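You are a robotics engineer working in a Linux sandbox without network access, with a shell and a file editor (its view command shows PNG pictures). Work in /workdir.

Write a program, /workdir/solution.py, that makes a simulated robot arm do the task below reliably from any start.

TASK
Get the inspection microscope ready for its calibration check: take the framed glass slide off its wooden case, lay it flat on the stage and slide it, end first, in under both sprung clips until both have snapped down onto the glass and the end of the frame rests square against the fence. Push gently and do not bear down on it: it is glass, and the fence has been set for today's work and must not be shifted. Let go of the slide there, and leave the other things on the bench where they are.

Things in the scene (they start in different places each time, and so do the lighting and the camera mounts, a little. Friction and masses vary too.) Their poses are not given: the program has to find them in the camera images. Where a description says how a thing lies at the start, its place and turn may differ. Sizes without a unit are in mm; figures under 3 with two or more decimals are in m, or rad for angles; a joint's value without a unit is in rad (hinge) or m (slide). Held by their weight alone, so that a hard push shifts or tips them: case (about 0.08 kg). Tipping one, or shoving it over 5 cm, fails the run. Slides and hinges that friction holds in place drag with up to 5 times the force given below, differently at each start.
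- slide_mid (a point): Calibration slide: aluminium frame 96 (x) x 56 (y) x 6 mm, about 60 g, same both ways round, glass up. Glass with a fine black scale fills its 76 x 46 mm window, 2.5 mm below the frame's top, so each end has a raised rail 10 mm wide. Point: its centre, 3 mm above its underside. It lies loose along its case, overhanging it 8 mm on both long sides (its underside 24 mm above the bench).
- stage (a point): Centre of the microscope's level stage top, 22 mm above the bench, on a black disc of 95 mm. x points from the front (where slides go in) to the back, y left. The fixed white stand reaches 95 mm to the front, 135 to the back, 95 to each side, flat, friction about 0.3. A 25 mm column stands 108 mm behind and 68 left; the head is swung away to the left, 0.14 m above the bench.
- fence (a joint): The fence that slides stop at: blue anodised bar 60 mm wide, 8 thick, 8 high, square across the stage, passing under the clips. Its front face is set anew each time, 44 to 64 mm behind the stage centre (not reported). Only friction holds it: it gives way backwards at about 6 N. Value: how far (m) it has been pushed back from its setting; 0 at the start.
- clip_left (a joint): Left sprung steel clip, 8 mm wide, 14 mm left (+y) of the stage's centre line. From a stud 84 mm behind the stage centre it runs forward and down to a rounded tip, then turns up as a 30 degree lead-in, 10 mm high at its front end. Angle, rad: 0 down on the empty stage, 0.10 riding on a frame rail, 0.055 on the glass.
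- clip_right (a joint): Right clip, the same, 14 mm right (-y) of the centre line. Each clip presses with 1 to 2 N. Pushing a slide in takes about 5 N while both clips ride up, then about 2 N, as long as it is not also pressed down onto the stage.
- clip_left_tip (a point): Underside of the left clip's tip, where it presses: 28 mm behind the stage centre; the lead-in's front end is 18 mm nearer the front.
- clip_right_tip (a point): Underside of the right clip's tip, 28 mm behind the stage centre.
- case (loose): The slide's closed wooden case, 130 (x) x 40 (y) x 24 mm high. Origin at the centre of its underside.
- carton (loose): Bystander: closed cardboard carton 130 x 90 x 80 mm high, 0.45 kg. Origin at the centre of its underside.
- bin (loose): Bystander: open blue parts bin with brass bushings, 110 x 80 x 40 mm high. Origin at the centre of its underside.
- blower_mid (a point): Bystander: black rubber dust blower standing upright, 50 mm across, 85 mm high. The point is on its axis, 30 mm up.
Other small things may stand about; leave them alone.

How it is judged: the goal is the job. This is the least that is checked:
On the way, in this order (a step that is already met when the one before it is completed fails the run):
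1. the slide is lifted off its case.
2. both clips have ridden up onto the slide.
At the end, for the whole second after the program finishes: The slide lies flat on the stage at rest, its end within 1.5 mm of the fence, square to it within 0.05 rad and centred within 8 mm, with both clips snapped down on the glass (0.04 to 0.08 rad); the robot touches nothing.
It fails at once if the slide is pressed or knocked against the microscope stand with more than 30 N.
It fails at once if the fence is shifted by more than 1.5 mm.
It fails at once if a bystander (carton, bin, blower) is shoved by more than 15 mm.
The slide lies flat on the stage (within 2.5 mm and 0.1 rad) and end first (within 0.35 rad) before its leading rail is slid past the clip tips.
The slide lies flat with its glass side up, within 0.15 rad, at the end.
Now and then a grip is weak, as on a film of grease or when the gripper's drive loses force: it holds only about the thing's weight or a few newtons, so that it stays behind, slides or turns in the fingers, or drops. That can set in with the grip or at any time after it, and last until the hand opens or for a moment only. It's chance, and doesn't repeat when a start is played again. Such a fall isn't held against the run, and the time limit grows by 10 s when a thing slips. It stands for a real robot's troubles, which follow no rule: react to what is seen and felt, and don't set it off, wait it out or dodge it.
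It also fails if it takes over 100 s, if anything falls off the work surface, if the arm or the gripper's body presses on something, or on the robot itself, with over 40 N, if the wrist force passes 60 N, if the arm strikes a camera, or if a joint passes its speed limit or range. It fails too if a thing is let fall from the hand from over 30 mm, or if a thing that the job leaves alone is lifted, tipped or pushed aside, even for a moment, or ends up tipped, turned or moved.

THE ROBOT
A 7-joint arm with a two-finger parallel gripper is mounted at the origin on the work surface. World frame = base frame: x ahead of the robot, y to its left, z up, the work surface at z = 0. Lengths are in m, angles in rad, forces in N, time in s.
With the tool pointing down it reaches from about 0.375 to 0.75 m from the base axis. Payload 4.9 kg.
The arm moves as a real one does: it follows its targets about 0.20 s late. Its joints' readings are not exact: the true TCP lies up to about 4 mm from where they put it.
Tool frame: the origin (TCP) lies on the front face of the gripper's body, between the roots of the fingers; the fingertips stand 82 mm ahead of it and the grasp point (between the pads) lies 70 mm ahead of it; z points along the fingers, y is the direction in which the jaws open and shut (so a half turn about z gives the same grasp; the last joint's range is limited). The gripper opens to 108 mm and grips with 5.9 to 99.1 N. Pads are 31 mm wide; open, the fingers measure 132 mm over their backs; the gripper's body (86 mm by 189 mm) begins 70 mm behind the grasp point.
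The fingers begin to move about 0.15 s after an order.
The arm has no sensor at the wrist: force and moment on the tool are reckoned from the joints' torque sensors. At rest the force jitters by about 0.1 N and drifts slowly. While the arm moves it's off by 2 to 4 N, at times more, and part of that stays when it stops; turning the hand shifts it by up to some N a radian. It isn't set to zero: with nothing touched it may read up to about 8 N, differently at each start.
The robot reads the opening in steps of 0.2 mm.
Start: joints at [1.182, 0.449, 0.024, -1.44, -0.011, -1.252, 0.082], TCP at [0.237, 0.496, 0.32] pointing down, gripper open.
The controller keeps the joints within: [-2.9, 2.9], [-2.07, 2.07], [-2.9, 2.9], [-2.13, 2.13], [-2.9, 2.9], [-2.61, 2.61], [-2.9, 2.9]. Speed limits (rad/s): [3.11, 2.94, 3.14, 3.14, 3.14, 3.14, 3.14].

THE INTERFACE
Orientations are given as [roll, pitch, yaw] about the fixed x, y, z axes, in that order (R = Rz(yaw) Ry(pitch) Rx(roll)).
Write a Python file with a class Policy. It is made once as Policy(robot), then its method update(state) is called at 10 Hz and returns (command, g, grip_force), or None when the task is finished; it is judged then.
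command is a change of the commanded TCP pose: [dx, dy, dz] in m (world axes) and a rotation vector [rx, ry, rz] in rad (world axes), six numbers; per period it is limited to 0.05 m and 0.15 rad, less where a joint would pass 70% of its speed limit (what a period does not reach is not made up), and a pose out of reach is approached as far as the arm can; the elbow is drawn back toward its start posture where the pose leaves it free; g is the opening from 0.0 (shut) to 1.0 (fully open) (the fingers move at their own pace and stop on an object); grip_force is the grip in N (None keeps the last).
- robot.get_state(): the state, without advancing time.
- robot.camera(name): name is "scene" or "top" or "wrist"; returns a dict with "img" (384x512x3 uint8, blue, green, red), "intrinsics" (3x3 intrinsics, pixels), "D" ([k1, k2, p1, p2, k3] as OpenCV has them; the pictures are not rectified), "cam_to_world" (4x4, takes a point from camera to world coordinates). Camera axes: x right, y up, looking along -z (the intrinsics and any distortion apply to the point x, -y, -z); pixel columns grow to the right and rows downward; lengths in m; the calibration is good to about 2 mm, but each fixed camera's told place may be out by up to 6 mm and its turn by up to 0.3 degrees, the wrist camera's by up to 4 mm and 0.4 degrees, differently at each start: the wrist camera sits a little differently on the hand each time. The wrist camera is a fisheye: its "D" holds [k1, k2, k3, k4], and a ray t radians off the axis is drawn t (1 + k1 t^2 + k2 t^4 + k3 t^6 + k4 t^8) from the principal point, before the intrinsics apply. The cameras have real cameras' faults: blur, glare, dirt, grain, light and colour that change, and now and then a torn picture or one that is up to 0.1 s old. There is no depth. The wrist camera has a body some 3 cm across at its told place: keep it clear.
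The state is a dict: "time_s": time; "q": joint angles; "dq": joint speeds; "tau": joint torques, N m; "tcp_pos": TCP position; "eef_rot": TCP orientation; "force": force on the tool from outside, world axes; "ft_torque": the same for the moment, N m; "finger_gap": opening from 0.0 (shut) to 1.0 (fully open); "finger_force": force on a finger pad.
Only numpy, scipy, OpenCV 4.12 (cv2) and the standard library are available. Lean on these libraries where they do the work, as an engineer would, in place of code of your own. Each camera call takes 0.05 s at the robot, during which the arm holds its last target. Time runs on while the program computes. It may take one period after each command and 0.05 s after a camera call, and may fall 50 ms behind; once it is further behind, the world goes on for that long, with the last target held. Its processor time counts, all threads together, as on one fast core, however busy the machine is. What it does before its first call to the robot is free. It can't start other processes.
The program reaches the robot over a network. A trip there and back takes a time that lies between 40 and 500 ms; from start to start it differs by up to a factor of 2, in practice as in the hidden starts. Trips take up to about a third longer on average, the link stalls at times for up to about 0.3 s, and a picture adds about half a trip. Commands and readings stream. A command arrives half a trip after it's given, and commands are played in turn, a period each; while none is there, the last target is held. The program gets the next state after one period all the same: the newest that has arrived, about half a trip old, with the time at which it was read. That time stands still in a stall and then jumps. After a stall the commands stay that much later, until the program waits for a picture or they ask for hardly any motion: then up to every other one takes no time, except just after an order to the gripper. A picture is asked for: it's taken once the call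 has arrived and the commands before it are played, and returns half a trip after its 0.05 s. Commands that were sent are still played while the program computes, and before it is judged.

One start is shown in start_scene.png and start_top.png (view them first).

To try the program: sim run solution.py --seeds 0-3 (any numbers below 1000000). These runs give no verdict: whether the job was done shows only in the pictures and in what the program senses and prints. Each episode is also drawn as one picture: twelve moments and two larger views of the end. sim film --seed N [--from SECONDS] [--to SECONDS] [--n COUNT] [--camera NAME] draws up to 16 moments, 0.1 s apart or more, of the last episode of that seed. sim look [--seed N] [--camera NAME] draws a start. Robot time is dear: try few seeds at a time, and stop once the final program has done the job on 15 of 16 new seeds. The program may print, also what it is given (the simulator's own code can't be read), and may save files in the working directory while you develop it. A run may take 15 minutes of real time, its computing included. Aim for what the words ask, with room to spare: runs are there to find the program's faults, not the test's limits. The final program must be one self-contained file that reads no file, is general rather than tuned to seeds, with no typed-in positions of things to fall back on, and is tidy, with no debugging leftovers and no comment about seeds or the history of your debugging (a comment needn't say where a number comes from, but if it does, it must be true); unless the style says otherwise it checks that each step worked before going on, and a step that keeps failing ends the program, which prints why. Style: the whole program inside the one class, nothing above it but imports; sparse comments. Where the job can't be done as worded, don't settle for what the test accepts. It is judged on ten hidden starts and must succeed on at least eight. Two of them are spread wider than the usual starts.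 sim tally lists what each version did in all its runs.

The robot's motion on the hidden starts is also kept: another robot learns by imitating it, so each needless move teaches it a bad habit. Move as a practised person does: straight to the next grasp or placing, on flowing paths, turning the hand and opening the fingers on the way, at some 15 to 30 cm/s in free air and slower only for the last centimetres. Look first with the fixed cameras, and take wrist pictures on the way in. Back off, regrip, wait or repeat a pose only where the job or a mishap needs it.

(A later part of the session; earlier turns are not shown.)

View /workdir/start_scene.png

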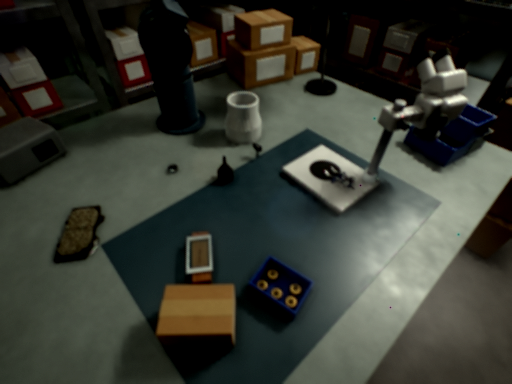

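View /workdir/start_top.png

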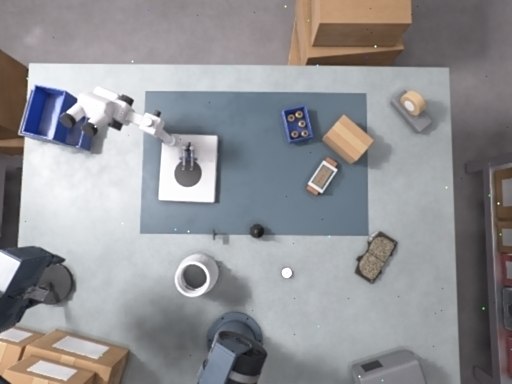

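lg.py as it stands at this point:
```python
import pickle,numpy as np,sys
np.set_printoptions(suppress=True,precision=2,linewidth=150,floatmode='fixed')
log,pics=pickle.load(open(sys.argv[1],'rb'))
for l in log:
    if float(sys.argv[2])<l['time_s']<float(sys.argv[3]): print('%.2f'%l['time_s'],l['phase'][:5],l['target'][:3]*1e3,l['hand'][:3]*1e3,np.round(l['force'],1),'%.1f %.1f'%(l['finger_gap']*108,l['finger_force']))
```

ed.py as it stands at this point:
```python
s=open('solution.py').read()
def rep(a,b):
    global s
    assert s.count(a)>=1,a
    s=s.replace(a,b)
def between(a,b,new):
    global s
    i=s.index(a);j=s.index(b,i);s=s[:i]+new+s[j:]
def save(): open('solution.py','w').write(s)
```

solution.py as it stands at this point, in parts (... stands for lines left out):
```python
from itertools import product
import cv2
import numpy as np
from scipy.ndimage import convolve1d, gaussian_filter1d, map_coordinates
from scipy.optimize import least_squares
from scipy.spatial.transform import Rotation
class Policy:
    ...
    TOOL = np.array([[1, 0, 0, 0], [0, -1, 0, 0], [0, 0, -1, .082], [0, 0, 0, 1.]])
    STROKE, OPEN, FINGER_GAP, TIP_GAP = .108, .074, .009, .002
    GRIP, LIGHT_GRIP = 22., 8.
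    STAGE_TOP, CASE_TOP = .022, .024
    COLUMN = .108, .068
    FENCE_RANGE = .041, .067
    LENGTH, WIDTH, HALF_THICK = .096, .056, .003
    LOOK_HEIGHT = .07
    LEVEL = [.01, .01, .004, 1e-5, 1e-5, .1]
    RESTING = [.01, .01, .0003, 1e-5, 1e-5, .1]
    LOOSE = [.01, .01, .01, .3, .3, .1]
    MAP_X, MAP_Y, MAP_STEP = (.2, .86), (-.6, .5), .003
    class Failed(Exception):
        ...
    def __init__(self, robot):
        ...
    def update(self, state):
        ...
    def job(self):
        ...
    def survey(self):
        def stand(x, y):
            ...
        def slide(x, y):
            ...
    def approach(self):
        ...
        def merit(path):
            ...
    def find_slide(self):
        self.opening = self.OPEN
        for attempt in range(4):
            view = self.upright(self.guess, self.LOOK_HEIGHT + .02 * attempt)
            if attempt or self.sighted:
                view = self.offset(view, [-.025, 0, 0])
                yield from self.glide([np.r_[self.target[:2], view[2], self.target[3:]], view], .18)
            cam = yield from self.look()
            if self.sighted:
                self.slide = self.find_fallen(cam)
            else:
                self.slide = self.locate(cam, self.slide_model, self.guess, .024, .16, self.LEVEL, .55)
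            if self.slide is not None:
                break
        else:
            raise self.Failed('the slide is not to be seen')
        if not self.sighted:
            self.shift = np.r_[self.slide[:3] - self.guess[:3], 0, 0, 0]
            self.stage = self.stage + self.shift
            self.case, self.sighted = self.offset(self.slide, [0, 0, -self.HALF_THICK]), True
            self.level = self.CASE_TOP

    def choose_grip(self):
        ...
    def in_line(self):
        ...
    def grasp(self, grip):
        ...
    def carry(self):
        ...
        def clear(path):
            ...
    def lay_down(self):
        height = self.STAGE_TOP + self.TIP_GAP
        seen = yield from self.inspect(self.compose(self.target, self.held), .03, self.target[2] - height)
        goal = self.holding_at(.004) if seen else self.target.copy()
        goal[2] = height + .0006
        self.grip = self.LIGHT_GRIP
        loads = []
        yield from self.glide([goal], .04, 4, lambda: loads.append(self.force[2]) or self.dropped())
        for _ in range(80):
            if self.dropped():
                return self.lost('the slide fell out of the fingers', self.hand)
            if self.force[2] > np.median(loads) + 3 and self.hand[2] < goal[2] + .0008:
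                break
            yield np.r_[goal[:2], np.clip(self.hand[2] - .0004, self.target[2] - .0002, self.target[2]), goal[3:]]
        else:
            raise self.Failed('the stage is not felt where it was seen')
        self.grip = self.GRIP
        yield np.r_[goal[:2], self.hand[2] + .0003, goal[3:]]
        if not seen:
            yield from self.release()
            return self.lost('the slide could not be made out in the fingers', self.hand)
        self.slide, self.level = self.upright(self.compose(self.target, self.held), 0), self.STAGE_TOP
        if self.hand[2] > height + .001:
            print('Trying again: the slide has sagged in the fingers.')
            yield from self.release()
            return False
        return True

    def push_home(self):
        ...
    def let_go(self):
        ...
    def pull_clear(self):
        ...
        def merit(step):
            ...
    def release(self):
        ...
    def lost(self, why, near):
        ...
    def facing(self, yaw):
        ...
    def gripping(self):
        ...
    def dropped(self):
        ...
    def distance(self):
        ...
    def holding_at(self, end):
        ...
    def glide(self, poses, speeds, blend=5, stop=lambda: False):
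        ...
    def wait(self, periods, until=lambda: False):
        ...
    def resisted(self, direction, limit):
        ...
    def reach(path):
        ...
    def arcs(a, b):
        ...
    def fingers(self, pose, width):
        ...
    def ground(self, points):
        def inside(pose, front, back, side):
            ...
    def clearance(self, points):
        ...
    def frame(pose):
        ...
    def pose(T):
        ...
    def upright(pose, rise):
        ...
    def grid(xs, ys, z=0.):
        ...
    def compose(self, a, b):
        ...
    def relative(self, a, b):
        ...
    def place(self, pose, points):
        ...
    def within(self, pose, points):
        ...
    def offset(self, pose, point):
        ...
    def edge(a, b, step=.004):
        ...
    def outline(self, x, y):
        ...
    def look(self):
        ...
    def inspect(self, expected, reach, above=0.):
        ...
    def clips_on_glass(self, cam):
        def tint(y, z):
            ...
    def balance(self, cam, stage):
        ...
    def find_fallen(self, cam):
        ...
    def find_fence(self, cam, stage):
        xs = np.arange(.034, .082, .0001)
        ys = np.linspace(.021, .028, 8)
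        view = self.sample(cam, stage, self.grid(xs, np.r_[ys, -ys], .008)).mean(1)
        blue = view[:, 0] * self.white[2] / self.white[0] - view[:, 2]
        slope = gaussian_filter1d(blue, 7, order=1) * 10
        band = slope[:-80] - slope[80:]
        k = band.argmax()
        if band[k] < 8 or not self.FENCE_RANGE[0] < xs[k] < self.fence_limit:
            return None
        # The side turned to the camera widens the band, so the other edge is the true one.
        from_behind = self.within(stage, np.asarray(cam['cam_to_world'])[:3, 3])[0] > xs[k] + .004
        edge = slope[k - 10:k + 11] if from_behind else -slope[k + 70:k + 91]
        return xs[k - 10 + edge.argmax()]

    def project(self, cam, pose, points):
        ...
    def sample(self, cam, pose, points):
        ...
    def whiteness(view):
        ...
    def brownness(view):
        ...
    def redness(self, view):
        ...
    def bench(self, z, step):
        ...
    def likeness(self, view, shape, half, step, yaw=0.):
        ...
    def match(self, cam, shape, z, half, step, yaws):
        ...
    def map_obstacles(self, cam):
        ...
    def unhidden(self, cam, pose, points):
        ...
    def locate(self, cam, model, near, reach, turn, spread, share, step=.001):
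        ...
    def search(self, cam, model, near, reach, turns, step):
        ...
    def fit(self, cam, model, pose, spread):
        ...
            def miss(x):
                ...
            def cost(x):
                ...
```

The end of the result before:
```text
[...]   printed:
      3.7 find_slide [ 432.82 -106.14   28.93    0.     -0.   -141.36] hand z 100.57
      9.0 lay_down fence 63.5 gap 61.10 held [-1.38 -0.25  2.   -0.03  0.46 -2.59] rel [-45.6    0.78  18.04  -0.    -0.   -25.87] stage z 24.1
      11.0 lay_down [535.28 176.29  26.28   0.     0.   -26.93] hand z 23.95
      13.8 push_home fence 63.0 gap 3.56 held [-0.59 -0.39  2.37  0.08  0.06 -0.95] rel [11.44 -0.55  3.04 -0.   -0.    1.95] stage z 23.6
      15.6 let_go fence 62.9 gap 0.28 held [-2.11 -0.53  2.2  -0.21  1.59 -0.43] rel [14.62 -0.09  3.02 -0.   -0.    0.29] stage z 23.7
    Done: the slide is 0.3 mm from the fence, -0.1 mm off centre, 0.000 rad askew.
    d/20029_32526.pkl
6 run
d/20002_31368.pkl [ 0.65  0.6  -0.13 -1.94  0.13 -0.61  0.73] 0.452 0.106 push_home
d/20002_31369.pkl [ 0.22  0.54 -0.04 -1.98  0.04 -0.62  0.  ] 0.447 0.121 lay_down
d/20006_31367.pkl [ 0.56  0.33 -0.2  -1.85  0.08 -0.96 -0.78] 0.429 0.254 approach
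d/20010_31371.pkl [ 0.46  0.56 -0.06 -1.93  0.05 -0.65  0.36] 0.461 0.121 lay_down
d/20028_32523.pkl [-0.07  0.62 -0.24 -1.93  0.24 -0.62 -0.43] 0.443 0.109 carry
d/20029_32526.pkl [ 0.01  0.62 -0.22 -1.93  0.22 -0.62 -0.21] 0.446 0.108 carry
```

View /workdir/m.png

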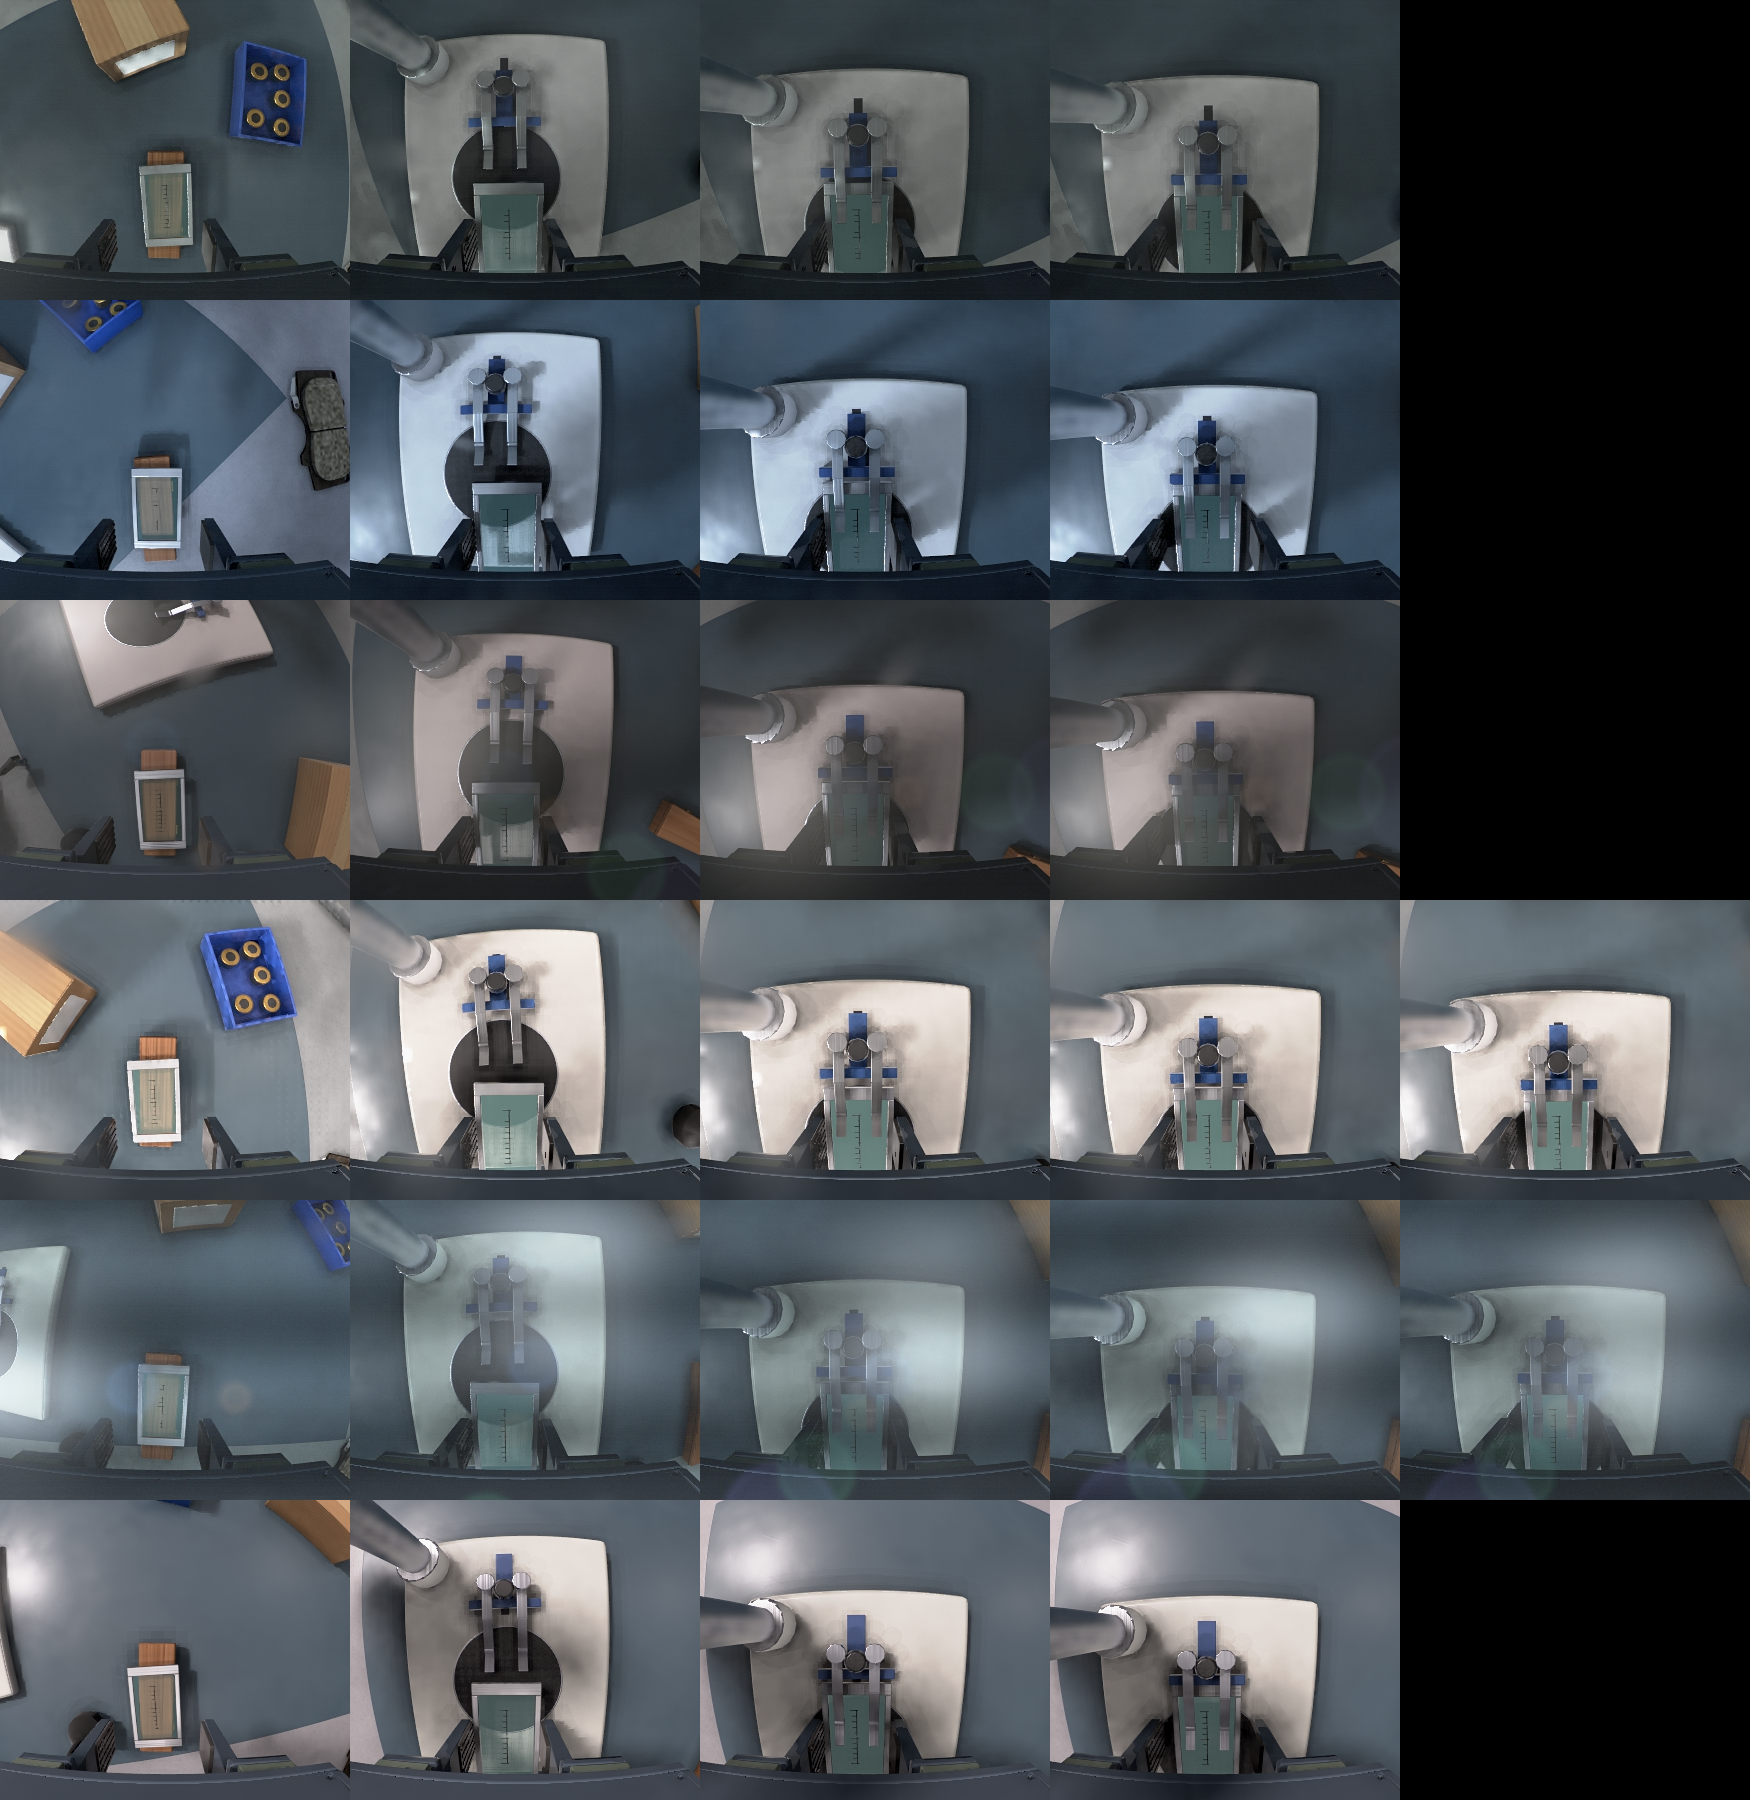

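```bash
cd /workdir; python3 lg.py d/20010_31371.pkl 9.5 18 | awk 'NR%3==0'; cat > t3.py <<'E'
import pickle,cv2,numpy as np,solution,time,glob,sys
from scipy.ndimage import gaussian_filter1d as gf
class Q(solution.Policy):
    def look(s):
        return s.c
        yield
    def dropped(s): return True
    def fit(s,*a):
        r=super().fit(*a);s.txt+=' %.2f'%r[1];return r
    def find_fence(self,cam,stage):
        xs = np.arange(.034, .082, .0001);ys = np.linspace(.021, .028, 8)
        view = self.sample(cam, stage, self.grid(xs, np.r_[ys, -ys], .008)).mean(1)
        sl=gf(view[:, 0] * self.white[2] / self.white[0] - view[:, 2],7,order=1)*10;b=sl[:-80]-sl[80:];k=b.argmax()
        self.txt+=' band %4.1f/%4.1f'%(b[k],b[abs(np.arange(len(b))-k)>25].max());return super().find_fence(cam,stage)
for f in sys.argv[1:]:
    log,pics=pickle.load(open(f,'rb'));out=[]
    for c in pics:
        if 't' not in c: continue
        P=Q(None);P.c=c;P.mount=c['mount'];P.stage=c['stage'];P.txt=''
        if c['tag']=='find_slide':
            if out: continue
            P.locate(c,P.slide_model,c['guess'],.024,.16,P.LEVEL,.0)
        else:
            ab=c['target'][2]-.024 if c['tag']=='lay_down' else 0
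            try: next(P.inspect(c['hand'],.065 if c['tag']=='push_home' else .03,ab))
            except StopIteration as e: P.txt+=' g%.2f'%(P.distance()*1e3) if e.value else ' FAIL'
        out.append(P.txt)
    print(f[-15:-10],' |'.join(out))
E
python3 t3.py d/* old/189* old/19*
```

```text
10.12 lay_d [439.16 149.21  33.74] [436.72 147.88  39.13] [-0.10  1.10 -0.80] 56.0 8.0
10.42 lay_d [443.38 151.16  25.27] [436.85 147.98  37.30] [-1.40 -0.10 -0.90] 56.0 8.0
10.72 lay_d [443.72 151.32  24.60] [441.08 150.31  29.11] [-1.20 -1.00  0.70] 56.0 8.0
11.02 lay_d [443.72 151.32  24.51] [443.48 151.16  24.91] [-1.60 -2.00 -0.10] 56.0 8.0
11.32 lay_d [443.72 151.32  24.34] [443.91 151.17  24.74] [-1.90 -0.80 -0.50] 56.0 8.0
11.62 lay_d [443.72 151.32  24.06] [443.78 151.31  24.46] [-1.90 -1.00 -0.30] 56.0 8.0
11.92 lay_d [443.72 151.32  23.84] [443.77 151.32  24.24] [-1.10 -1.10 -0.30] 56.0 8.0
12.22 lay_d [443.72 151.32  23.65] [443.78 151.31  24.05] [-1.90 -1.10  0.00] 56.0 8.0
12.52 lay_d [443.72 151.32  23.42] [443.82 151.30  23.82] [-1.70 -0.60  0.40] 56.0 8.0
12.82 lay_d [443.72 151.32  23.20] [443.81 151.30  23.60] [-1.90 -0.80  0.10] 56.2 8.0
13.12 lay_d [443.72 151.32  22.96] [443.77 151.30  23.36] [-1.00 -0.60  0.60] 56.2 8.0
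13.42 lay_d [443.72 151.32  22.72] [443.75 151.31  23.12] [-1.10 -0.70  0.60] 56.2 8.0
13.72 lay_d [443.72 151.32  22.48] [443.75 151.32  22.88] [-1.20 -0.10  0.60] 56.2 8.0
14.02 lay_d [443.72 151.32  22.25] [443.76 151.31  22.65] [-1.30 -0.10  0.50] 56.2 8.0
14.32 lay_d [443.72 151.32  22.01] [443.77 151.32  22.41] [-1.30 -0.50  0.70] 56.2 8.0
14.62 lay_d [443.72 151.32  21.78] [443.77 151.32  22.18] [-1.60 -0.90  1.00] 56.2 8.0
14.92 lay_d [443.72 151.32  21.54] [443.77 151.32  21.94] [-1.90 -1.30  0.70] 56.2 8.0
15.22 lay_d [443.72 151.32  21.33] [443.77 151.32  21.73] [-2.40 -1.20  2.20] 56.2 8.8
15.52 push_ [445.31 151.39  22.02] [443.98 151.41  21.69] [-2.70 -1.00  6.30] 56.2 15.6
15.82 push_ [452.46 151.73  22.02] [444.17 151.53  21.78] [-2.10 -1.00 -1.50] 56.2 13.9
16.12 push_ [459.95 152.08  22.02] [448.52 151.56  22.05] [-1.70 -2.10 -0.10] 56.2 14.1
16.42 push_ [467.44 152.44  22.02] [455.83 151.86  22.01] [-1.20 -1.10 -0.70] 56.2 14.1
16.72 push_ [474.93 152.79  22.02] [462.55 152.07  21.96] [-4.40  0.50  1.30] 56.0 22.0
17.02 push_ [482.42 153.15  22.02] [469.49 152.35  21.94] [-8.50 -2.00  5.60] 56.0 22.0
17.32 push_ [489.63 153.49  22.02] [478.40 152.97  21.98] [-3.30 -1.60 -1.10] 56.0 22.0
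17.62 push_ [491.56 153.58  22.02] [485.49 153.26  21.97] [-3.20  0.10  0.90] 56.0 22.0
17.92 push_ [491.91 153.62  22.02] [490.81 153.51  21.98] [-1.40 -0.10 -2.30] 56.0 22.0
20002  0.99 | 1.00 band 34.5/ 3.0 1.00 g44.56 | 0.90 band 29.3/ 1.6 0.91 g4.80 | 0.90 band 28.4/ 2.1 0.94 g-0.13
20002  0.98 | 0.97 band 39.0/ 2.9 0.98 g55.35 | 0.90 band 35.7/ 2.0 0.91 g4.54 | 0.89 band 34.1/ 2.4 0.91 g-0.04
20006  0.98 | 1.00 band 25.4/ 2.7 0.81 g61.02 | 0.85 band 11.2/ 2.3 0.72 g4.07 | 0.83 band  9.0/ 1.4 0.68 g0.42
20010  1.00 | 0.99 band 64.2/ 4.1 0.96 g58.87 | 0.88 band 53.2/ 5.2 0.85 g8.16 | 0.86 band 54.2/ 4.5 0.85 g4.08 | 0.85 band 47.2/ 5.3 0.87 g0.35
20028  0.99 | 1.00 band 11.4/ 0.9 0.98 g57.03 | 0.87 band 11.3/ 0.9 0.91 g4.67 | 0.83 band  7.8/ 1.7 0.87 FAIL | 0.86 band 10.0/ 2.0 0.91 g0.22
20029  1.00 | 1.00 band 29.2/ 2.1 1.00 g61.10 | 0.87 band 28.9/ 1.7 0.96 g3.56 | 0.86 band 27.0/ 1.8 0.96 g0.28
/1892  1.00 | 1.00 band 49.6/ 3.9 0.96 g51.55 | 0.88 band 41.8/ 3.4 0.91 g4.17 | 0.86 band 39.7/ 3.5 0.91 g0.36
/1892  0.98 | 0.95 band 17.8/ 2.0 1.00 g55.41 | 0.87 band 15.4/ 1.7 0.94 g4.16 | 0.88 band 13.2/ 1.8 0.91 g0.09
/1892  0.99 | 1.00 band 29.5/ 2.0 1.00 g44.93 | 0.91 band 26.0/ 1.4 0.96 g4.17 | 0.90 band 24.0/ 2.8 0.94 g0.37
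/1892  1.00 | 0.99 band 20.0/ 1.2 0.91 g46.03 | 0.88 band 18.0/ 1.0 0.85 g4.73 | 0.86 band 16.8/ 3.0 0.85 g0.38
/1895  1.00 | 1.00 band 37.6/ 4.2 1.00 g64.95 | 0.87 band 19.4/ 2.3 0.94 g4.14 | 0.84 band 24.2/ 2.5 0.91 g-0.00
/1895  0.99 | 1.00 band 30.8/ 2.4 0.98 g53.85 | 0.90 band 23.9/ 1.8 0.89 g4.74 | 0.92 band 23.5/ 1.4 0.91 g0.73
19224  1.00 | 1.00 band 39.5/ 2.5 1.00 g57.00 | 0.90 band 33.2/ 2.2 0.94 g4.58 | 0.87 band 33.2/ 2.2 0.94 g0.27
19227  1.00 | 0.99 band 40.3/ 4.8 1.00 g61.68 | 0.87 band 35.8/ 2.9 0.89 g4.19 | 0.87 band 34.4/ 2.9 0.96 g0.38
19228  0.92 | 0.95 band 27.7/ 2.7 0.16 FAIL | 0.95 band 26.9/ 3.1 0.15 FAIL | 0.95 band 27.1/ 3.1 0.22 FAIL | 0.98 band 26.6/ 2.7 0.97 g59.48 | 0.84 band 23.6/ 3.1 0.67 g6.44 | 0.83 band 25.4/ 2.0 0.91 g4.23 | 0.86 band 24.1/ 2.1 0.89 g0.31
19239  0.95 | 1.00 band 51.7/ 3.7 0.91 g55.02 | 0.84 band 34.0/ 2.6 0.85 g4.22 | 0.84 band 31.8/ 3.3 0.87 g0.44
19351  0.98 | 1.00 band 26.9/ 1.9 0.98 g47.77 | 0.93 band 25.3/ 2.5 0.94 g4.86 | 0.91 band 23.7/ 2.9 0.96 g0.44
19352  1.00 | 0.98 band 51.5/ 4.4 1.00 g58.32 | 0.89 band 54.4/ 3.5 0.91 g4.28 | 0.89 band 52.0/ 3.4 0.94 g0.30
19361  1.00 | 0.96 band 48.4/ 3.6 0.98 g51.10 | 0.89 band 40.1/ 2.8 0.94 g4.61 | 0.91 band 37.8/ 2.9 0.91 g0.32
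19366  1.00 | 1.00 band 46.7/ 4.2 1.00 g54.90 | 0.92 band 40.7/ 2.4 0.91 g4.47 | 0.90 band 36.9/ 3.1 0.94 g0.25
19430  0.98 | 1.00 band 30.3/ 7.3 1.00 g59.40 | 0.94 band 22.3/ 2.2 0.89 g28.16 | 0.92 band 25.1/ 3.1 0.95 g27.91 | 0.91 band 30.3/ 3.8 0.94 g4.07 | 0.91 band 22.6/ 1.4 0.91 g-0.02
19521  0.98 | 1.00 band 34.4/ 3.1 0.98 g58.49 | 0.86 band 36.7/ 3.5 0.91 g4.54 | 0.83 band 38.2/ 2.8 0.91 g0.22
19581  1.00 | 1.00 band 24.4/ 2.2 1.00 g64.84 | 0.89 band 27.1/ 1.6 0.94 g3.63 | 0.86 band 27.6/ 1.6 0.89 g0.27
19631  1.00 | 1.00 band 29.3/ 2.8 1.00 g48.49 | 0.91 band 27.1/ 1.9 0.94 g4.58 | 0.90 band 24.0/ 2.2 0.94 g0.28
19693  1.00 | 1.00 band 37.3/ 3.3 0.96 g56.42 | 0.90 band 39.6/ 2.8 0.89 g5.13 | 0.87 band 40.7/ 2.7 0.70 g0.54 | 0.88 band 41.1/ 2.6 0.70 g0.40 | 0.86 band 39.7/ 2.6 0.89 g0.23
```

```bash
cd /workdir; python3 - <<'E'
from ed import *
rep("        if band[k] < 8 or not self.FENCE","        rival = band[abs(np.arange(len(band)) - k) > 30].max()\n        if band[k] < max(2, 2 * rival) or not self.FENCE")
rep('''            if self.force[2] > np.median(loads) + 3 and self.hand[2] < goal[2] + .0008:
                break
''','''            felt = self.force[2] > np.median(loads) + 3 and self.hand[2] < goal[2] + .0008
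            if felt or self.hand[2] < height - .001:
                break
''')
rep("for _ in range(80):","for _ in range(50):")
rep('''        else:
            raise self.Failed('the stage is not felt where it was seen')
        self.grip''','''        self.grip''')
rep('''        if self.hand[2] > height + .001:
            print('Trying again: the slide has sagged in the fingers.')''','''        if abs(self.hand[2] - height) > .001 or not felt:
            print('Trying again: the slide has moved up or down in the fingers.')''')
rep("self.guess, .024, .16,","self.guess, .03, .16,")
save()
E
cat solution.py
```

```text
from itertools import product

import cv2
import numpy as np
from scipy.ndimage import convolve1d, gaussian_filter1d, map_coordinates
from scipy.optimize import least_squares
from scipy.spatial.transform import Rotation


class Policy:
    """Poses are [x, y, z, roll, pitch, yaw]. The hand's pose is that of its fingertips, z up."""

    TOOL = np.array([[1, 0, 0, 0], [0, -1, 0, 0], [0, 0, -1, .082], [0, 0, 0, 1.]])
    STROKE, OPEN, FINGER_GAP, TIP_GAP = .108, .074, .009, .002
    GRIP, LIGHT_GRIP = 22., 8.
    STAGE_TOP, CASE_TOP = .022, .024
    COLUMN = .108, .068
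    FENCE_RANGE = .041, .067
    LENGTH, WIDTH, HALF_THICK = .096, .056, .003
    LOOK_HEIGHT = .07
    LEVEL = [.01, .01, .004, 1e-5, 1e-5, .1]
    RESTING = [.01, .01, .0003, 1e-5, 1e-5, .1]
    LOOSE = [.01, .01, .01, .3, .3, .1]
    MAP_X, MAP_Y, MAP_STEP = (.2, .86), (-.6, .5), .003

    class Failed(Exception):
        pass

    def __init__(self, robot):
        self.robot = robot
        window = self.outline(.038, .023) * [1, 1, 1, -1, -1]
        glass = window[window[:, 0] > -.037]
        glass[:, 2] = np.where(glass[:, 0] > .037, self.HALF_THICK, .0005)
        a = np.radians(np.r_[35:126:6, -125:-34:6])
        stand = np.vstack([
            np.c_[.0475 * np.cos(a), .0475 * np.sin(a), 0 * a, -np.cos(a), -np.sin(a)],
            self.edge((.075, .0928), (-.06, .0928), .006),
            self.edge((-.06, -.0928), (.115, -.0928), .006),
            self.edge((.1335, -.075), (.1335, .03), .006)])
        self.slide_model = np.vstack([self.outline(.048, .028), window]) + [0, 0, self.HALF_THICK, 0, 0], self.whiteness
        self.window_model = window + [0, 0, .001, 0, 0], self.redness
        self.case_model = self.outline(.065, .02), self.brownness
        self.glass_model = glass, self.redness
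        self.stage_model = stand, self.whiteness
        self.grip = self.GRIP
        self.opening = self.STROKE
        self.fence, self.fence_limit = self.FENCE_RANGE
        self.target = None
        self.steps = self.job()

    def update(self, state):
        self.state = state
        self.tool = self.frame(np.r_[state['tcp_pos'], state['eef_rot']])
        self.hand = self.pose(self.tool @ self.TOOL)
        self.force = np.array(state['force'])
        self.gap = state['finger_gap'] * self.STROKE
        if self.target is None:
            self.target = self.hand
        try:
            goal = next(self.steps)
        except StopIteration:
            return None
        except self.Failed as why:
            print('Stopped:', why)
            return None
        old, new = self.frame(self.target) @ self.TOOL, self.frame(goal) @ self.TOOL
        self.target = goal
        turn = Rotation.from_matrix(new[:3, :3] @ old[:3, :3].T).as_rotvec()
        return np.r_[new[:3, 3] - old[:3, 3], turn], self.opening / self.STROKE, self.grip

    # The job

    def job(self):
        self.survey()
        yield from self.approach()
        for _ in range(7):
            if self.slide is None:
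                yield from self.find_slide()
            grip, plain = self.choose_grip()
            in_line = plain and self.in_line()
            if not (yield from self.grasp(grip)):
                continue
            if not plain:
                yield from self.pull_clear()
            elif ((in_line or (yield from self.carry()) and (yield from self.lay_down()))
                  and (yield from self.push_home()) and (yield from self.let_go())):
                return
        raise self.Failed('seven grips did not get the slide home')

    def survey(self):
        def stand(x, y):
            return [(abs(x - .02) < .115) * (abs(y) < .095) * (np.hypot(x, y) > .0475)]

        def slide(x, y):
            case, frame = (abs(x) < .065) * (abs(y) < .02), (abs(x) < .048) * (abs(y) < .028)
            window = (abs(x) < .038) * (abs(y) < .023)
            return [np.maximum(.3 * case, frame - .6 * window), case * (1 - .7 * frame + .2 * window)]

        for _ in range(4):
            cam = self.robot.camera('top')
            a, self.stage = self.match(cam, stand, self.STAGE_TOP, .13, .005, np.arange(-.8, .81, .05))
            b, self.guess = self.match(cam, slide, self.CASE_TOP + self.HALF_THICK, .06, .003, np.arange(-1.5, 1.6, .1))
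            if min(a, b) > .55:
                break
        else:
            raise self.Failed('the top camera does not show both the microscope and the slide')
        self.case, self.slide = self.guess, None
        self.sighted = self.entered = False
        self.map_obstacles(cam)
        self.mount = np.linalg.solve(self.frame(self.hand), self.robot.camera('wrist')['cam_to_world'])

    def approach(self):
        goal = self.upright(self.guess, self.LOOK_HEIGHT)
        head = self.place(self.stage, np.array([[*self.COLUMN, 0], [.08, .2, 0], [.08, .28, 0]]))

        def merit(path):
            apart = np.linalg.norm(path[:, None, :2] - head[:, :2], axis=2).min(1)
            return self.reach(path) + min(0, apart.min() - min(.17, *apart[[0, -1]]))

        path = max(self.arcs(self.target, goal), key=merit)
        path[:, 2] = goal[2] + (path[0, 2] - goal[2]) * np.cos(np.linspace(0, np.pi / 2, len(path)))
        self.opening = self.OPEN
        yield from self.glide(path, .28, 7)

    def find_slide(self):
        self.opening = self.OPEN
        for attempt in range(4):
            view = self.upright(self.guess, self.LOOK_HEIGHT + .02 * attempt)
            if attempt or self.sighted:
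                view = self.offset(view, [-.025, 0, 0])
                yield from self.glide([np.r_[self.target[:2], view[2], self.target[3:]], view], .18)
            cam = yield from self.look()
            if self.sighted:
                self.slide = self.find_fallen(cam)
            else:
                self.slide = self.locate(cam, self.slide_model, self.guess, .03, .16, self.LEVEL, .55)
            if self.slide is not None:
                break
        else:
            raise self.Failed('the slide is not to be seen')
        if not self.sighted:
            self.shift = np.r_[self.slide[:3] - self.guess[:3], 0, 0, 0]
            self.stage = self.stage + self.shift
            self.case, self.sighted = self.offset(self.slide, [0, 0, -self.HALF_THICK]), True
            self.level = self.CASE_TOP

    def choose_grip(self):
        """Where the fingertips go and how wide the slide is there; and whether that is the plain grip for the job."""
        base = np.r_[self.slide[:2], self.level + self.TIP_GAP, 0, 0, self.slide[5]]
        if self.entered or self.level == self.CASE_TOP:
            return (base, self.WIDTH), True
        across = base - [0, 0, 0, 0, 0, np.copysign(np.pi / 2, base[5] - self.stage[5])]
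        roll, pitch = abs(self.slide[3:5])
        sides = [(self.offset(base, [x, 0, 0]), self.WIDTH) for x in (0, -.015, .015, -.03, .03, -.045, .045)]
        ends = [(self.offset(across, [x, 0, 0]), self.LENGTH) for x in (0, -.012, .012, -.024, .024)]
        grips = sides + ends if roll <= max(pitch, .1) else ends + sides
        grips = [g for g in grips if self.ground(self.fingers(*g)).max() <= self.level]
        if not grips:
            raise self.Failed('the fingers have no room beside the slide')
        grip = max(grips, key=lambda g: min(self.clearance(self.fingers(*g)).min(), .003))
        return grip, roll == pitch == 0 and any(grip is g for g in sides[:2])

    def in_line(self):
        x, y, _, _, _, yaw = self.relative(self.stage, self.slide)
        return self.entered or self.level == self.STAGE_TOP and -.06 < x < -.04 and abs(y) < .01 and abs(yaw) < .12

    def grasp(self, grip):
        goal, self.width = grip
        self.opening = min(self.width + 2 * self.FINGER_GAP, self.STROKE)
        if self.target[2] - goal[2] > .03:
            over = self.target[2] if np.linalg.norm((goal - self.target)[[0, 1, 5]] * [1, 1, .1]) > .03 else goal[2] + .03
            route, speeds = [np.r_[goal[:2], over, goal[3:]], goal + [0, 0, .015, 0, 0, 0], goal], [.16, .14, .06]
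        else:
            route, speeds = [goal], .08
        if not (yield from self.glide(route, speeds, stop=self.resisted([0, 0, -1], 14))):
            yield from self.glide([self.offset(self.hand, [0, 0, .03])], .15, 2)
            return self.lost('the fingers met something beside the slide', self.slide)
        yield from self.wait(2)
        yield from self.wait(10, lambda: self.gap > self.width + .004)
        self.opening, self.grip = self.width - .01, self.GRIP
        yield from self.wait(14, lambda: self.gripping() or self.dropped())
        self.held = self.relative(self.target, self.slide)
        if abs(self.gap - self.width) > .004:
            return self.lost('the fingers did not close on the slide', self.slide)
        if not self.gripping():
            print('Trying again: the grip is weak.')
            yield from self.release()
            return False
        yield np.r_[goal[:2], max(goal[2], self.hand[2]) + .0003, goal[3:]]
        return True

    def carry(self):
        goal = self.offset(self.stage, [-.05 - self.held[0], 0, 0])
        goal[2] = self.STAGE_TOP + .017
        footprint = self.grid(np.linspace(-.048, .048, 5) + self.held[0], np.linspace(-.04, .04, 5)).reshape(-1, 3)

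        def clear(path):
            return (self.clearance(np.vstack([self.place(p, footprint) for p in path[1:]])).min() > .012
                    and np.linalg.norm(self.within(self.stage, path[:, :3])[:, :2] - self.COLUMN, axis=1).min() > .145)

        arcs = sorted(self.arcs(self.target, goal), key=lambda path: -self.reach(path))
        low = next((path for path in arcs[:7] if self.reach(path) == 0 and clear(path)), None)
        path = arcs[0] if low is None else low
        path[:, 2] = .118 if low is None else .056
        speeds = [.15] + [.25] * (len(path) - 1) + [.15]
        if (yield from self.glide([*path, goal], speeds, stop=self.dropped)):
            return True
        return self.lost('the slide fell out of the fingers', self.hand)

    def lay_down(self):
        height = self.STAGE_TOP + self.TIP_GAP
        seen = yield from self.inspect(self.compose(self.target, self.held), .03, self.target[2] - height)
        goal = self.holding_at(.004) if seen else self.target.copy()
        goal[2] = height + .0006
        self.grip = self.LIGHT_GRIP
        loads = []
        yield from self.glide([goal], .04, 4, lambda: loads.append(self.force[2]) or self.dropped())
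        for _ in range(50):
            if self.dropped():
                return self.lost('the slide fell out of the fingers', self.hand)
            felt = self.force[2] > np.median(loads) + 3 and self.hand[2] < goal[2] + .0008
            if felt or self.hand[2] < height - .001:
                break
            yield np.r_[goal[:2], np.clip(self.hand[2] - .0004, self.target[2] - .0002, self.target[2]), goal[3:]]
        self.grip = self.GRIP
        yield np.r_[goal[:2], self.hand[2] + .0003, goal[3:]]
        if not seen:
            yield from self.release()
            return self.lost('the slide could not be made out in the fingers', self.hand)
        self.slide, self.level = self.upright(self.compose(self.target, self.held), 0), self.STAGE_TOP
        if abs(self.hand[2] - height) > .001 or not felt:
            print('Trying again: the slide has moved up or down in the fingers.')
            yield from self.release()
            return False
        return True

    def push_home(self):
        self.entered = True
        ahead = self.frame(self.stage)[:3, 0]
        for _ in range(4):
            if self.distance() > .006:
                if not (yield from self.glide([self.holding_at(self.fence - .004)], .025, 4, self.resisted(ahead, 16))):
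                    yield from self.glide([np.r_[self.hand[:2], self.target[2:]]], .08, 2)
            expected = self.compose(self.target, self.held)
            if not (yield from self.inspect(expected, .065)):
                yield from self.release()
                return self.lost('the slide could not be made out in the fingers', self.hand)
            if (expected - self.slide)[:3] @ ahead > .004 or self.dropped():
                print('Trying again: the slide slipped in the fingers.')
                yield from self.release()
                return False
            if self.distance() < .006:
                yield from self.glide([self.holding_at(self.fence + .0003)], .008, 3)
                yield from self.wait(3)
                return True
        raise self.Failed('the slide does not go in under the clips')

    def let_go(self):
        yield from self.release()
        cam = yield from self.inspect(self.offset(self.stage, [self.fence - self.LENGTH / 2, 0, 0]), .02)
        if cam is None:
            return self.lost('the slide could not be made out on the stage', self.hand)
        _, side, _, _, _, skew = self.relative(self.stage, self.slide)
        report = f'{self.distance() * 1e3:.1f} mm from the fence, {side * 1e3:.1f} mm off centre, {skew:.3f} rad askew.'
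        if self.distance() > .001 or abs(side) > .005 or abs(skew) > .025:
            print('Trying again: the slide is', report)
            return False
        yield from self.wait(10, lambda: self.gap > self.WIDTH + .008)
        yield from self.glide([self.offset(self.target, [0, 0, .02]), self.offset(self.target, [-.04, 0, .06])], .15)
        if not self.clips_on_glass(cam):
            raise self.Failed('the slide is at the fence, but the clips are not seen on top of its glass')
        print('Done: the slide is', report)
        return True

    def pull_clear(self):
        """Move a slide that lies tilted or hemmed in to the nearest open, level place."""
        flat = self.upright(self.slide, 0)
        body = self.place(flat, self.grid(np.linspace(-.05, .05, 11), np.linspace(-.03, .03, 7)).reshape(-1, 3))
        moving = np.vstack([body, self.fingers(self.target, self.width)])
        needed = np.vstack([flat[:3] + (body - flat[:3]) * 1.1, self.fingers(flat, self.WIDTH + .008)])
        steps = [np.array([r * np.cos(a), r * np.sin(a), 0]) for r in np.arange(.02, .11, .01) for a in np.arange(16) * np.pi / 8]

        def merit(step):
            way = [moving + step * s for s in np.linspace(0, 1, 7)]
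            raised = [np.sum(self.ground(points) > self.level) for points in way]
            room = [self.clearance(points).min() for points in way]
            return (max(raised) == raised[0] and min(room) >= min(room[0], .008),
                    self.ground(needed + step).max() <= self.level == self.ground(flat[:3] + (body - flat[:3]) / 3 + step).min(),
                    np.hypot(*(self.target[:2] + step[:2])) > .38, min(self.clearance(needed + step).min(), .006))

        step = np.r_[max(steps, key=merit), 0, 0, 0]
        up, start = np.array([0, 0, .004, 0, 0, 0]), self.target
        self.grip = self.LIGHT_GRIP
        yield from self.glide([start + up, start + up + step, start + step], [.03, .08, .03], 3)
< truncated lines 295-361 >
...cmethod
    def arcs(a, b):
        """Paths from a to b: the straight one, then ever more bowed ones to either side."""
        s = np.linspace(0, 1, 25)[:, None]
        side = np.r_[a[1] - b[1], b[0] - a[0], 0, 0, 0, 0]
        return [a + (b - a) * s + side * bow * 4 * s * (1 - s) for bow in (0, .06, -.06, .12, -.12, .18, -.18, .24, -.24)]

    # Surroundings

    def fingers(self, pose, width):
        ys = width / 2 + np.linspace(.002, self.FINGER_GAP + .013, 5)
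        return self.place(pose, self.grid(np.linspace(-.02, .02, 7), np.r_[ys, -ys]).reshape(-1, 3))

    def ground(self, points):
        def inside(pose, front, back, side):
            x, y, _ = self.within(pose, points).T
            return (front < x) & (x < back) & (abs(y) < side)

        fittings = inside(self.stage, .009, .135, .019) | inside(self.stage, .043, .135, .031) | inside(self.stage, .085, .135, .095)
        return np.select([fittings, inside(self.case, -.065, .065, .02), inside(self.stage, -.095, .135, .095)],
                         [.05, self.CASE_TOP, self.STAGE_TOP], 0.)

    def clearance(self, points):
        cells = (points[:, :2] - self.shift[:2] - [self.MAP_X[0], self.MAP_Y[0]]) / self.MAP_STEP
        return map_coordinates(self.free, cells.T, order=1, mode='nearest')

    # Geometry

    @staticmethod
    def frame(pose):
        T = np.eye(4)
        T[:3, :3] = Rotation.from_euler('xyz', pose[3:6]).as_matrix()
        T[:3, 3] = pose[:3]
        return T

    @staticmethod
    def pose(T):
        return np.r_[T[:3, 3], Rotation.from_matrix(T[:3, :3]).as_euler('xyz')]

    @staticmethod
    def upright(pose, rise):
        return np.r_[pose[:2], pose[2] + rise, 0, 0, pose[5]]

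    @staticmethod
    def grid(xs, ys, z=0.):
        return np.stack(np.broadcast_arrays(xs[:, None], ys[None], z), -1)

    def compose(self, a, b):
        return self.pose(self.frame(a) @ self.frame(b))

    def relative(self, a, b):
        return self.pose(np.linalg.solve(self.frame(a), self.frame(b)))

    def place(self, pose, points):
        T = self.frame(pose)
        return points @ T[:3, :3].T + T[:3, 3]

    def within(self, pose, points):
        T = self.frame(pose)
        return (points - T[:3, 3]) @ T[:3, :3]

    def offset(self, pose, point):
        return np.r_[self.place(pose, np.array(point)), pose[3:]]

    @staticmethod
    def edge(a, b, step=.004):
        """Rows [x, y, z, nx, ny] along a to b; the normal points to the right, the darker side."""
        along = np.subtract(b, a)
        length = np.linalg.norm(along)
        points = np.linspace(a, b, int(length / step) + 1)
        return np.c_[points, np.tile([0, along[1] / length, -along[0] / length], (len(points), 1))]

    def outline(self, x, y):
        u, v = x - .003, y - .003
        return np.vstack([self.edge((x, -v), (x, v)), self.edge((u, y), (-u, y)),
                          self.edge((-x, v), (-x, -v)), self.edge((-u, -y), (u, -y))])

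    # Vision

    def look(self):
        yield from self.wait(2)
        cam = dict(self.robot.camera('wrist'))
        cam['hand'] = self.pose(cam['cam_to_world'] @ np.linalg.inv(self.mount))
        if self.target[2] > .035 and np.linalg.norm((cam['hand'] - self.target)[:3]) > .005:
            yield from self.wait(6)
            self.target = self.hand  # motion beyond the arm's reach was dropped by the controller
        cam['gap'] = max(self.opening, self.WIDTH)
        return cam

    def inspect(self, expected, reach, above=0.):
        """Measure the stage, the fence and the slide in one wrist picture."""
        for attempt in range(3):
            if attempt and self.dropped():
                break
            cam = yield from self.look()
            stage = self.locate(cam, self.stage_model, self.stage, .024, .08, self.LEVEL, .5, .002)
            if stage is None:
                continue
            self.balance(cam, stage)
            fence = self.find_fence(cam, stage)
            near = np.r_[expected[:2], stage[2] + self.HALF_THICK + above, 0, 0, expected[5]]
            slide = self.locate(cam, self.glass_model, near, reach, .04, self.RESTING, .4)
            if fence is not None and slide is not None:
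                self.stage, self.fence, self.slide = stage, fence, slide
                self.fence_limit = fence + .002
                self.held = self.relative(cam['hand'], slide)
                return cam
        return None

    def clips_on_glass(self, cam):
        def tint(y, z):
            patch = self.grid(np.linspace(.013, .026, 8), y + np.array([-.0015, 0, .0015]), z)
            return np.median(self.redness(self.sample(cam, self.stage, patch)))

        return all(tint(side * .014, .009) > tint(side * .005, .0035) + 5 for side in (1, -1))

    def balance(self, cam, stage):
        beside = self.grid(np.linspace(0, .08, 9), np.array([-.075, -.06, .06, .075]))
        self.white = np.median(self.sample(cam, stage, beside), (0, 1)) + 1

    def find_fallen(self, cam):
        """The slide wherever and however it lies; also notes the level that its lowest part rests on."""
        stage = self.locate(cam, self.stage_model, self.stage, .016, .04, self.LEVEL, .45, .002)
        case = self.locate(cam, self.case_model, self.case, .04, .28, self.RESTING, .45, .002)
        self.stage = self.stage if stage is None else stage
        self.case = self.case if case is None else case
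        self.balance(cam, self.stage)
        bias = self.stage[2] - self.STAGE_TOP
        fits = []
        for model, z in product((self.slide_model, self.window_model), (.003, .026, .014)):
            near = np.r_[self.guess[:2], z + bias, 0, 0, self.target[5]]
            score, pose = self.search(cam, model, near, .11, np.arange(-1.6, 1.61, .08), .002)
            for _ in range(3):
                pose, matched = self.fit(cam, model, pose, self.LOOSE)
            fits.append((matched + score / 4, matched, pose, model))
            if matched > .88:
                break
        _, matched, pose, model = max(fits, key=lambda f: f[0])
        if matched < .55:
            return None
        under = self.place(pose, self.grid(np.linspace(-.044, .044, 7), np.linspace(-.024, .024, 5), -self.HALF_THICK).reshape(-1, 3))
        self.level = 0. if under[:, 2].min() - bias < .013 else self.CASE_TOP if self.CASE_TOP in self.ground(under) else self.STAGE_TOP
        if self.entered or np.hypot(*pose[3:5]) < .12 and self.ground(under).max() <= self.level:
            pose = self.fit(cam, model, np.r_[pose[:2], self.level + self.HALF_THICK + bias, 0, 0, pose[5]], self.RESTING)[0]
            pose[3:5] = 0
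        if abs(self.facing(pose[5]) - pose[5]) > 1:
            pose[3:] = -pose[3], -pose[4], self.facing(pose[5])
        return pose

    def find_fence(self, cam, stage):
        xs = np.arange(.034, .082, .0001)
        ys = np.linspace(.021, .028, 8)
        view = self.sample(cam, stage, self.grid(xs, np.r_[ys, -ys], .008)).mean(1)
        blue = view[:, 0] * self.white[2] / self.white[0] - view[:, 2]
        slope = gaussian_filter1d(blue, 7, order=1) * 10
        band = slope[:-80] - slope[80:]
        k = band.argmax()
        rival = band[abs(np.arange(len(band)) - k) > 30].max()
        if band[k] < max(2, 2 * rival) or not self.FENCE_RANGE[0] < xs[k] < self.fence_limit:
            return None
        # The side turned to the camera widens the band, so the other edge is the true one.
        from_behind = self.within(stage, np.asarray(cam['cam_to_world'])[:3, 3])[0] > xs[k] + .004
        edge = slope[k - 10:k + 11] if from_behind else -slope[k + 70:k + 91]
        return xs[k - 10 + edge.argmax()]

    def project(self, cam, pose, points):
        T = np.linalg.solve(cam['cam_to_world'], self.frame(pose))
        p = (points @ T[:3, :3].T + T[:3, 3]) * [1, -1, -1]
        r = np.hypot(p[..., 0], p[..., 1]) + 1e-12
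        D, K = cam['D'], np.asarray(cam['intrinsics'])
        if len(D) == 4:
            t = np.arctan2(r, p[..., 2])
            t = t * np.polyval([*D[::-1], 1], t * t)
        else:
            t = r / p[..., 2]
            t = t * np.polyval([D[4], D[1], D[0], 1], t * t)
        return p[..., :2] * (t / r)[..., None] * np.diag(K)[:2] + K[:2, 2]

    def sample(self, cam, pose, points):
        uv = self.project(cam, pose, points).astype(np.float32)
        flat = cv2.remap(cam['img'].astype(np.float32), uv.reshape(len(uv), -1, 2), None, cv2.INTER_LINEAR,
                         borderMode=cv2.BORDER_REPLICATE)
        return flat.reshape(*uv.shape[:-1], 3)

    @staticmethod
    def whiteness(view):
        b, g, r = np.moveaxis(view, -1, 0)
        return 1.3 * np.minimum(np.minimum(b, g), r) - .3 * np.maximum(np.maximum(b, g), r)

    @staticmethod
    def brownness(view):
        return 1.5 * (view[..., 2] - view[..., 0])

    def redness(self, view):
        return 550 * (view[..., 2] / self.white[2] - view[..., 1] / self.white[1])

    def bench(self, z, step):
        return self.grid(np.arange(*self.MAP_X, step), np.arange(*self.MAP_Y, step), z)

    def likeness(self, view, shape, half, step, yaw=0.):
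        """Correlation at every place with a shape's brightness and, if it gives one, its brownness."""
        n = int(half / step)
        u, v = np.mgrid[-n:n + 1, -n:n + 1] * step
        c, s = np.cos(yaw), np.sin(yaw)
        scores = [cv2.matchTemplate(image, cv2.GaussianBlur(template.astype(np.float32), (0, 0), .7), cv2.TM_CCOEFF_NORMED)
                  for image, template in zip((view.mean(2), self.brownness(view)), shape(u * c + v * s, v * c - u * s))]
        return np.pad(np.mean(scores, 0), n)

    def match(self, cam, shape, z, half, step, yaws):
        points = self.bench(z, step)
        view = self.sample(cam, np.zeros(6), points)
        scores = np.array([self.likeness(view, shape, half, step, yaw) for yaw in yaws])
        k, i, j = np.unravel_index(scores.argmax(), scores.shape)
        return scores.max(), np.r_[points[i, j], 0, 0, yaws[k]]

    def map_obstacles(self, cam):
        points = self.bench(.03, self.MAP_STEP)
        view = cv2.blur(self.sample(cam, np.zeros(6), points), (3, 3)) + 5
        ground = cv2.medianBlur(view.clip(0, 255).astype(np.uint8), 51)
        b, g, r = np.moveaxis(np.log(view / np.median(view, (0, 1))), -1, 0)
        thing = (abs(np.log(view.sum(2) / ground.sum(2))) > .28) | (r - b > .33) | (b - g > .22)
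        bulb = self.likeness(view, lambda x, y: [np.hypot(x, y) > .025], .036, self.MAP_STEP) > .7
        bulb &= (ground - cv2.blur(view, (7, 7))).mean(2) > 8
        thing |= cv2.distanceTransform(np.uint8(~bulb), cv2.DIST_L2, 5) * self.MAP_STEP < .02
        for pose, middle, half in ((self.stage, .02, (.135, .115)), (self.case, 0, (.085, .04))):
            thing &= (abs(self.within(pose, points)[..., :2] - [middle, 0]) > half).any(2)
        thing = cv2.morphologyEx(thing.astype(np.uint8), cv2.MORPH_OPEN, np.ones((5, 5)))
        self.free = cv2.distanceTransform(1 - thing, cv2.DIST_L2, 5) * self.MAP_STEP

    def unhidden(self, cam, pose, points):
        """Which points the gripper's body and fingers leave in the wrist camera's view."""
        eye = self.mount[:3, 3]
        ray = self.place(self.relative(cam['hand'], pose), points) - eye
        x, y = np.moveaxis(eye[:2] - ray[..., :2] * eye[2] / ray[..., 2:], -1, 0)
        out = abs(y) - cam['gap'] / 2
        return (x > -.044) & ~((x < .018) & (out > -.002) & (out < .02 - .5 * x))

    def locate(self, cam, model, near, reach, turn, spread, share, step=.001):
        _, pose = self.search(cam, model, near, reach, np.arange(-turn, turn + .01, .04), step)
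        pose, matched = self.fit(cam, model, pose, spread)
        return pose if matched > share else None

    def search(self, cam, model, near, reach, turns, step):
        edges, shade = model
        n, m = int(abs(edges[:, :2]).max() / step) + 2, int(reach / step)
        i, j = np.rint(edges[:, :2] / step).astype(int).T + n
        normals = np.zeros((2 * n + 1, 2 * n + 1, 2), np.float32)
        normals[i, j] = -edges[:, 3:] / len(edges)
        axis = np.arange(-n - m, n + m + 1) * step
        points = self.grid(axis, axis, edges[0, 2])
        view = shade(cv2.GaussianBlur(self.sample(cam, near, points), (0, 0), .8))
        view[~self.unhidden(cam, near, points)] = np.nan
        best = -1, near
        for turn in turns:
            turned = cv2.warpAffine(view, cv2.getRotationMatrix2D((n + m, n + m), -np.degrees(turn), 1), view.shape,
                                    borderMode=cv2.BORDER_REPLICATE)
            slope = np.nan_to_num(np.dstack([cv2.Sobel(turned, -1, 0, 1), cv2.Sobel(turned, -1, 1, 0)]))
            slope /= np.hypot(slope[..., :1], slope[..., 1:]) + 60
            _, score, _, (j, i) = cv2.minMaxLoc(cv2.matchTemplate(slope, normals, cv2.TM_CCORR))
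            if score > best[0]:
                best = score, self.offset(near + [0, 0, 0, 0, 0, turn], [(i - m) * step, (j - m) * step, 0])
        return best

    def fit(self, cam, model, pose, spread):
        """Refine a pose on the edges seen; a seventh unknown is how far bright areas bleed outward."""
        edges, shade = model
        prior, spread, x = np.r_[pose, 0], np.r_[spread, .0002], np.zeros(7)
        edges = edges[self.unhidden(cam, pose, edges[:, :3])]
        if len(edges) < 20:
            return pose, 0.
        p, across = edges[:, :3], edges[:, [3, 4, 2]] * [1, 1, 0]
        along = np.cross(across, [0, 0, 1])
        s, i = np.linspace(-.005, .005, 51), np.arange(len(p))
        strips = p[:, None, None] + across[:, None, None] * s[:, None, None] + along[:, None, None] * s[15:36:5, None]
        for reach in (.003, .0018, .0013):
            pose = (prior + x * spread)[:6]
            fall = -5 * gaussian_filter1d(shade(self.sample(cam, pose, strips).mean(2)), 2, axis=1, order=1)
            peak = (fall > np.roll(fall, 1, 1)) & (fall >= np.roll(fall, -1, 1)) & (abs(s) < reach) & (fall > 6)
            k = np.clip((fall * peak * np.exp(-.5 * (s / reach) ** 2)).argmax(1), 1, len(s) - 2)
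            lo, mid, hi = fall[i, k - 1], fall[i, k], fall[i, k + 1]
            found = peak[i, k]
            shift = found * (s[k] + .0001 * (hi - lo) / np.maximum(2 * mid - lo - hi, 1e-6))
            weight = found * mid / (abs(mid) + 25)
            uv = self.project(cam, pose, p)
            normal = (self.project(cam, pose, p + along * .001) - uv)[:, ::-1] * [1, -1]
            normal *= .001 / (normal * (self.project(cam, pose, p + across * .001) - uv)).sum(1, keepdims=True)

            def miss(x):
                q = prior + x * spread
                return ((self.project(cam, q, p) - uv) * normal).sum(1) + q[6] - shift

            def cost(x):
                e = miss(x) / .0003
                return np.r_[weight * e / (1 + e * e / 2) ** .35, x]

            x = least_squares(cost, x, method='lm', xtol=1e-3, ftol=1e-3).x
        return (prior + x * spread)[:6], np.mean(found & (abs(miss(x)) < .0007))
```

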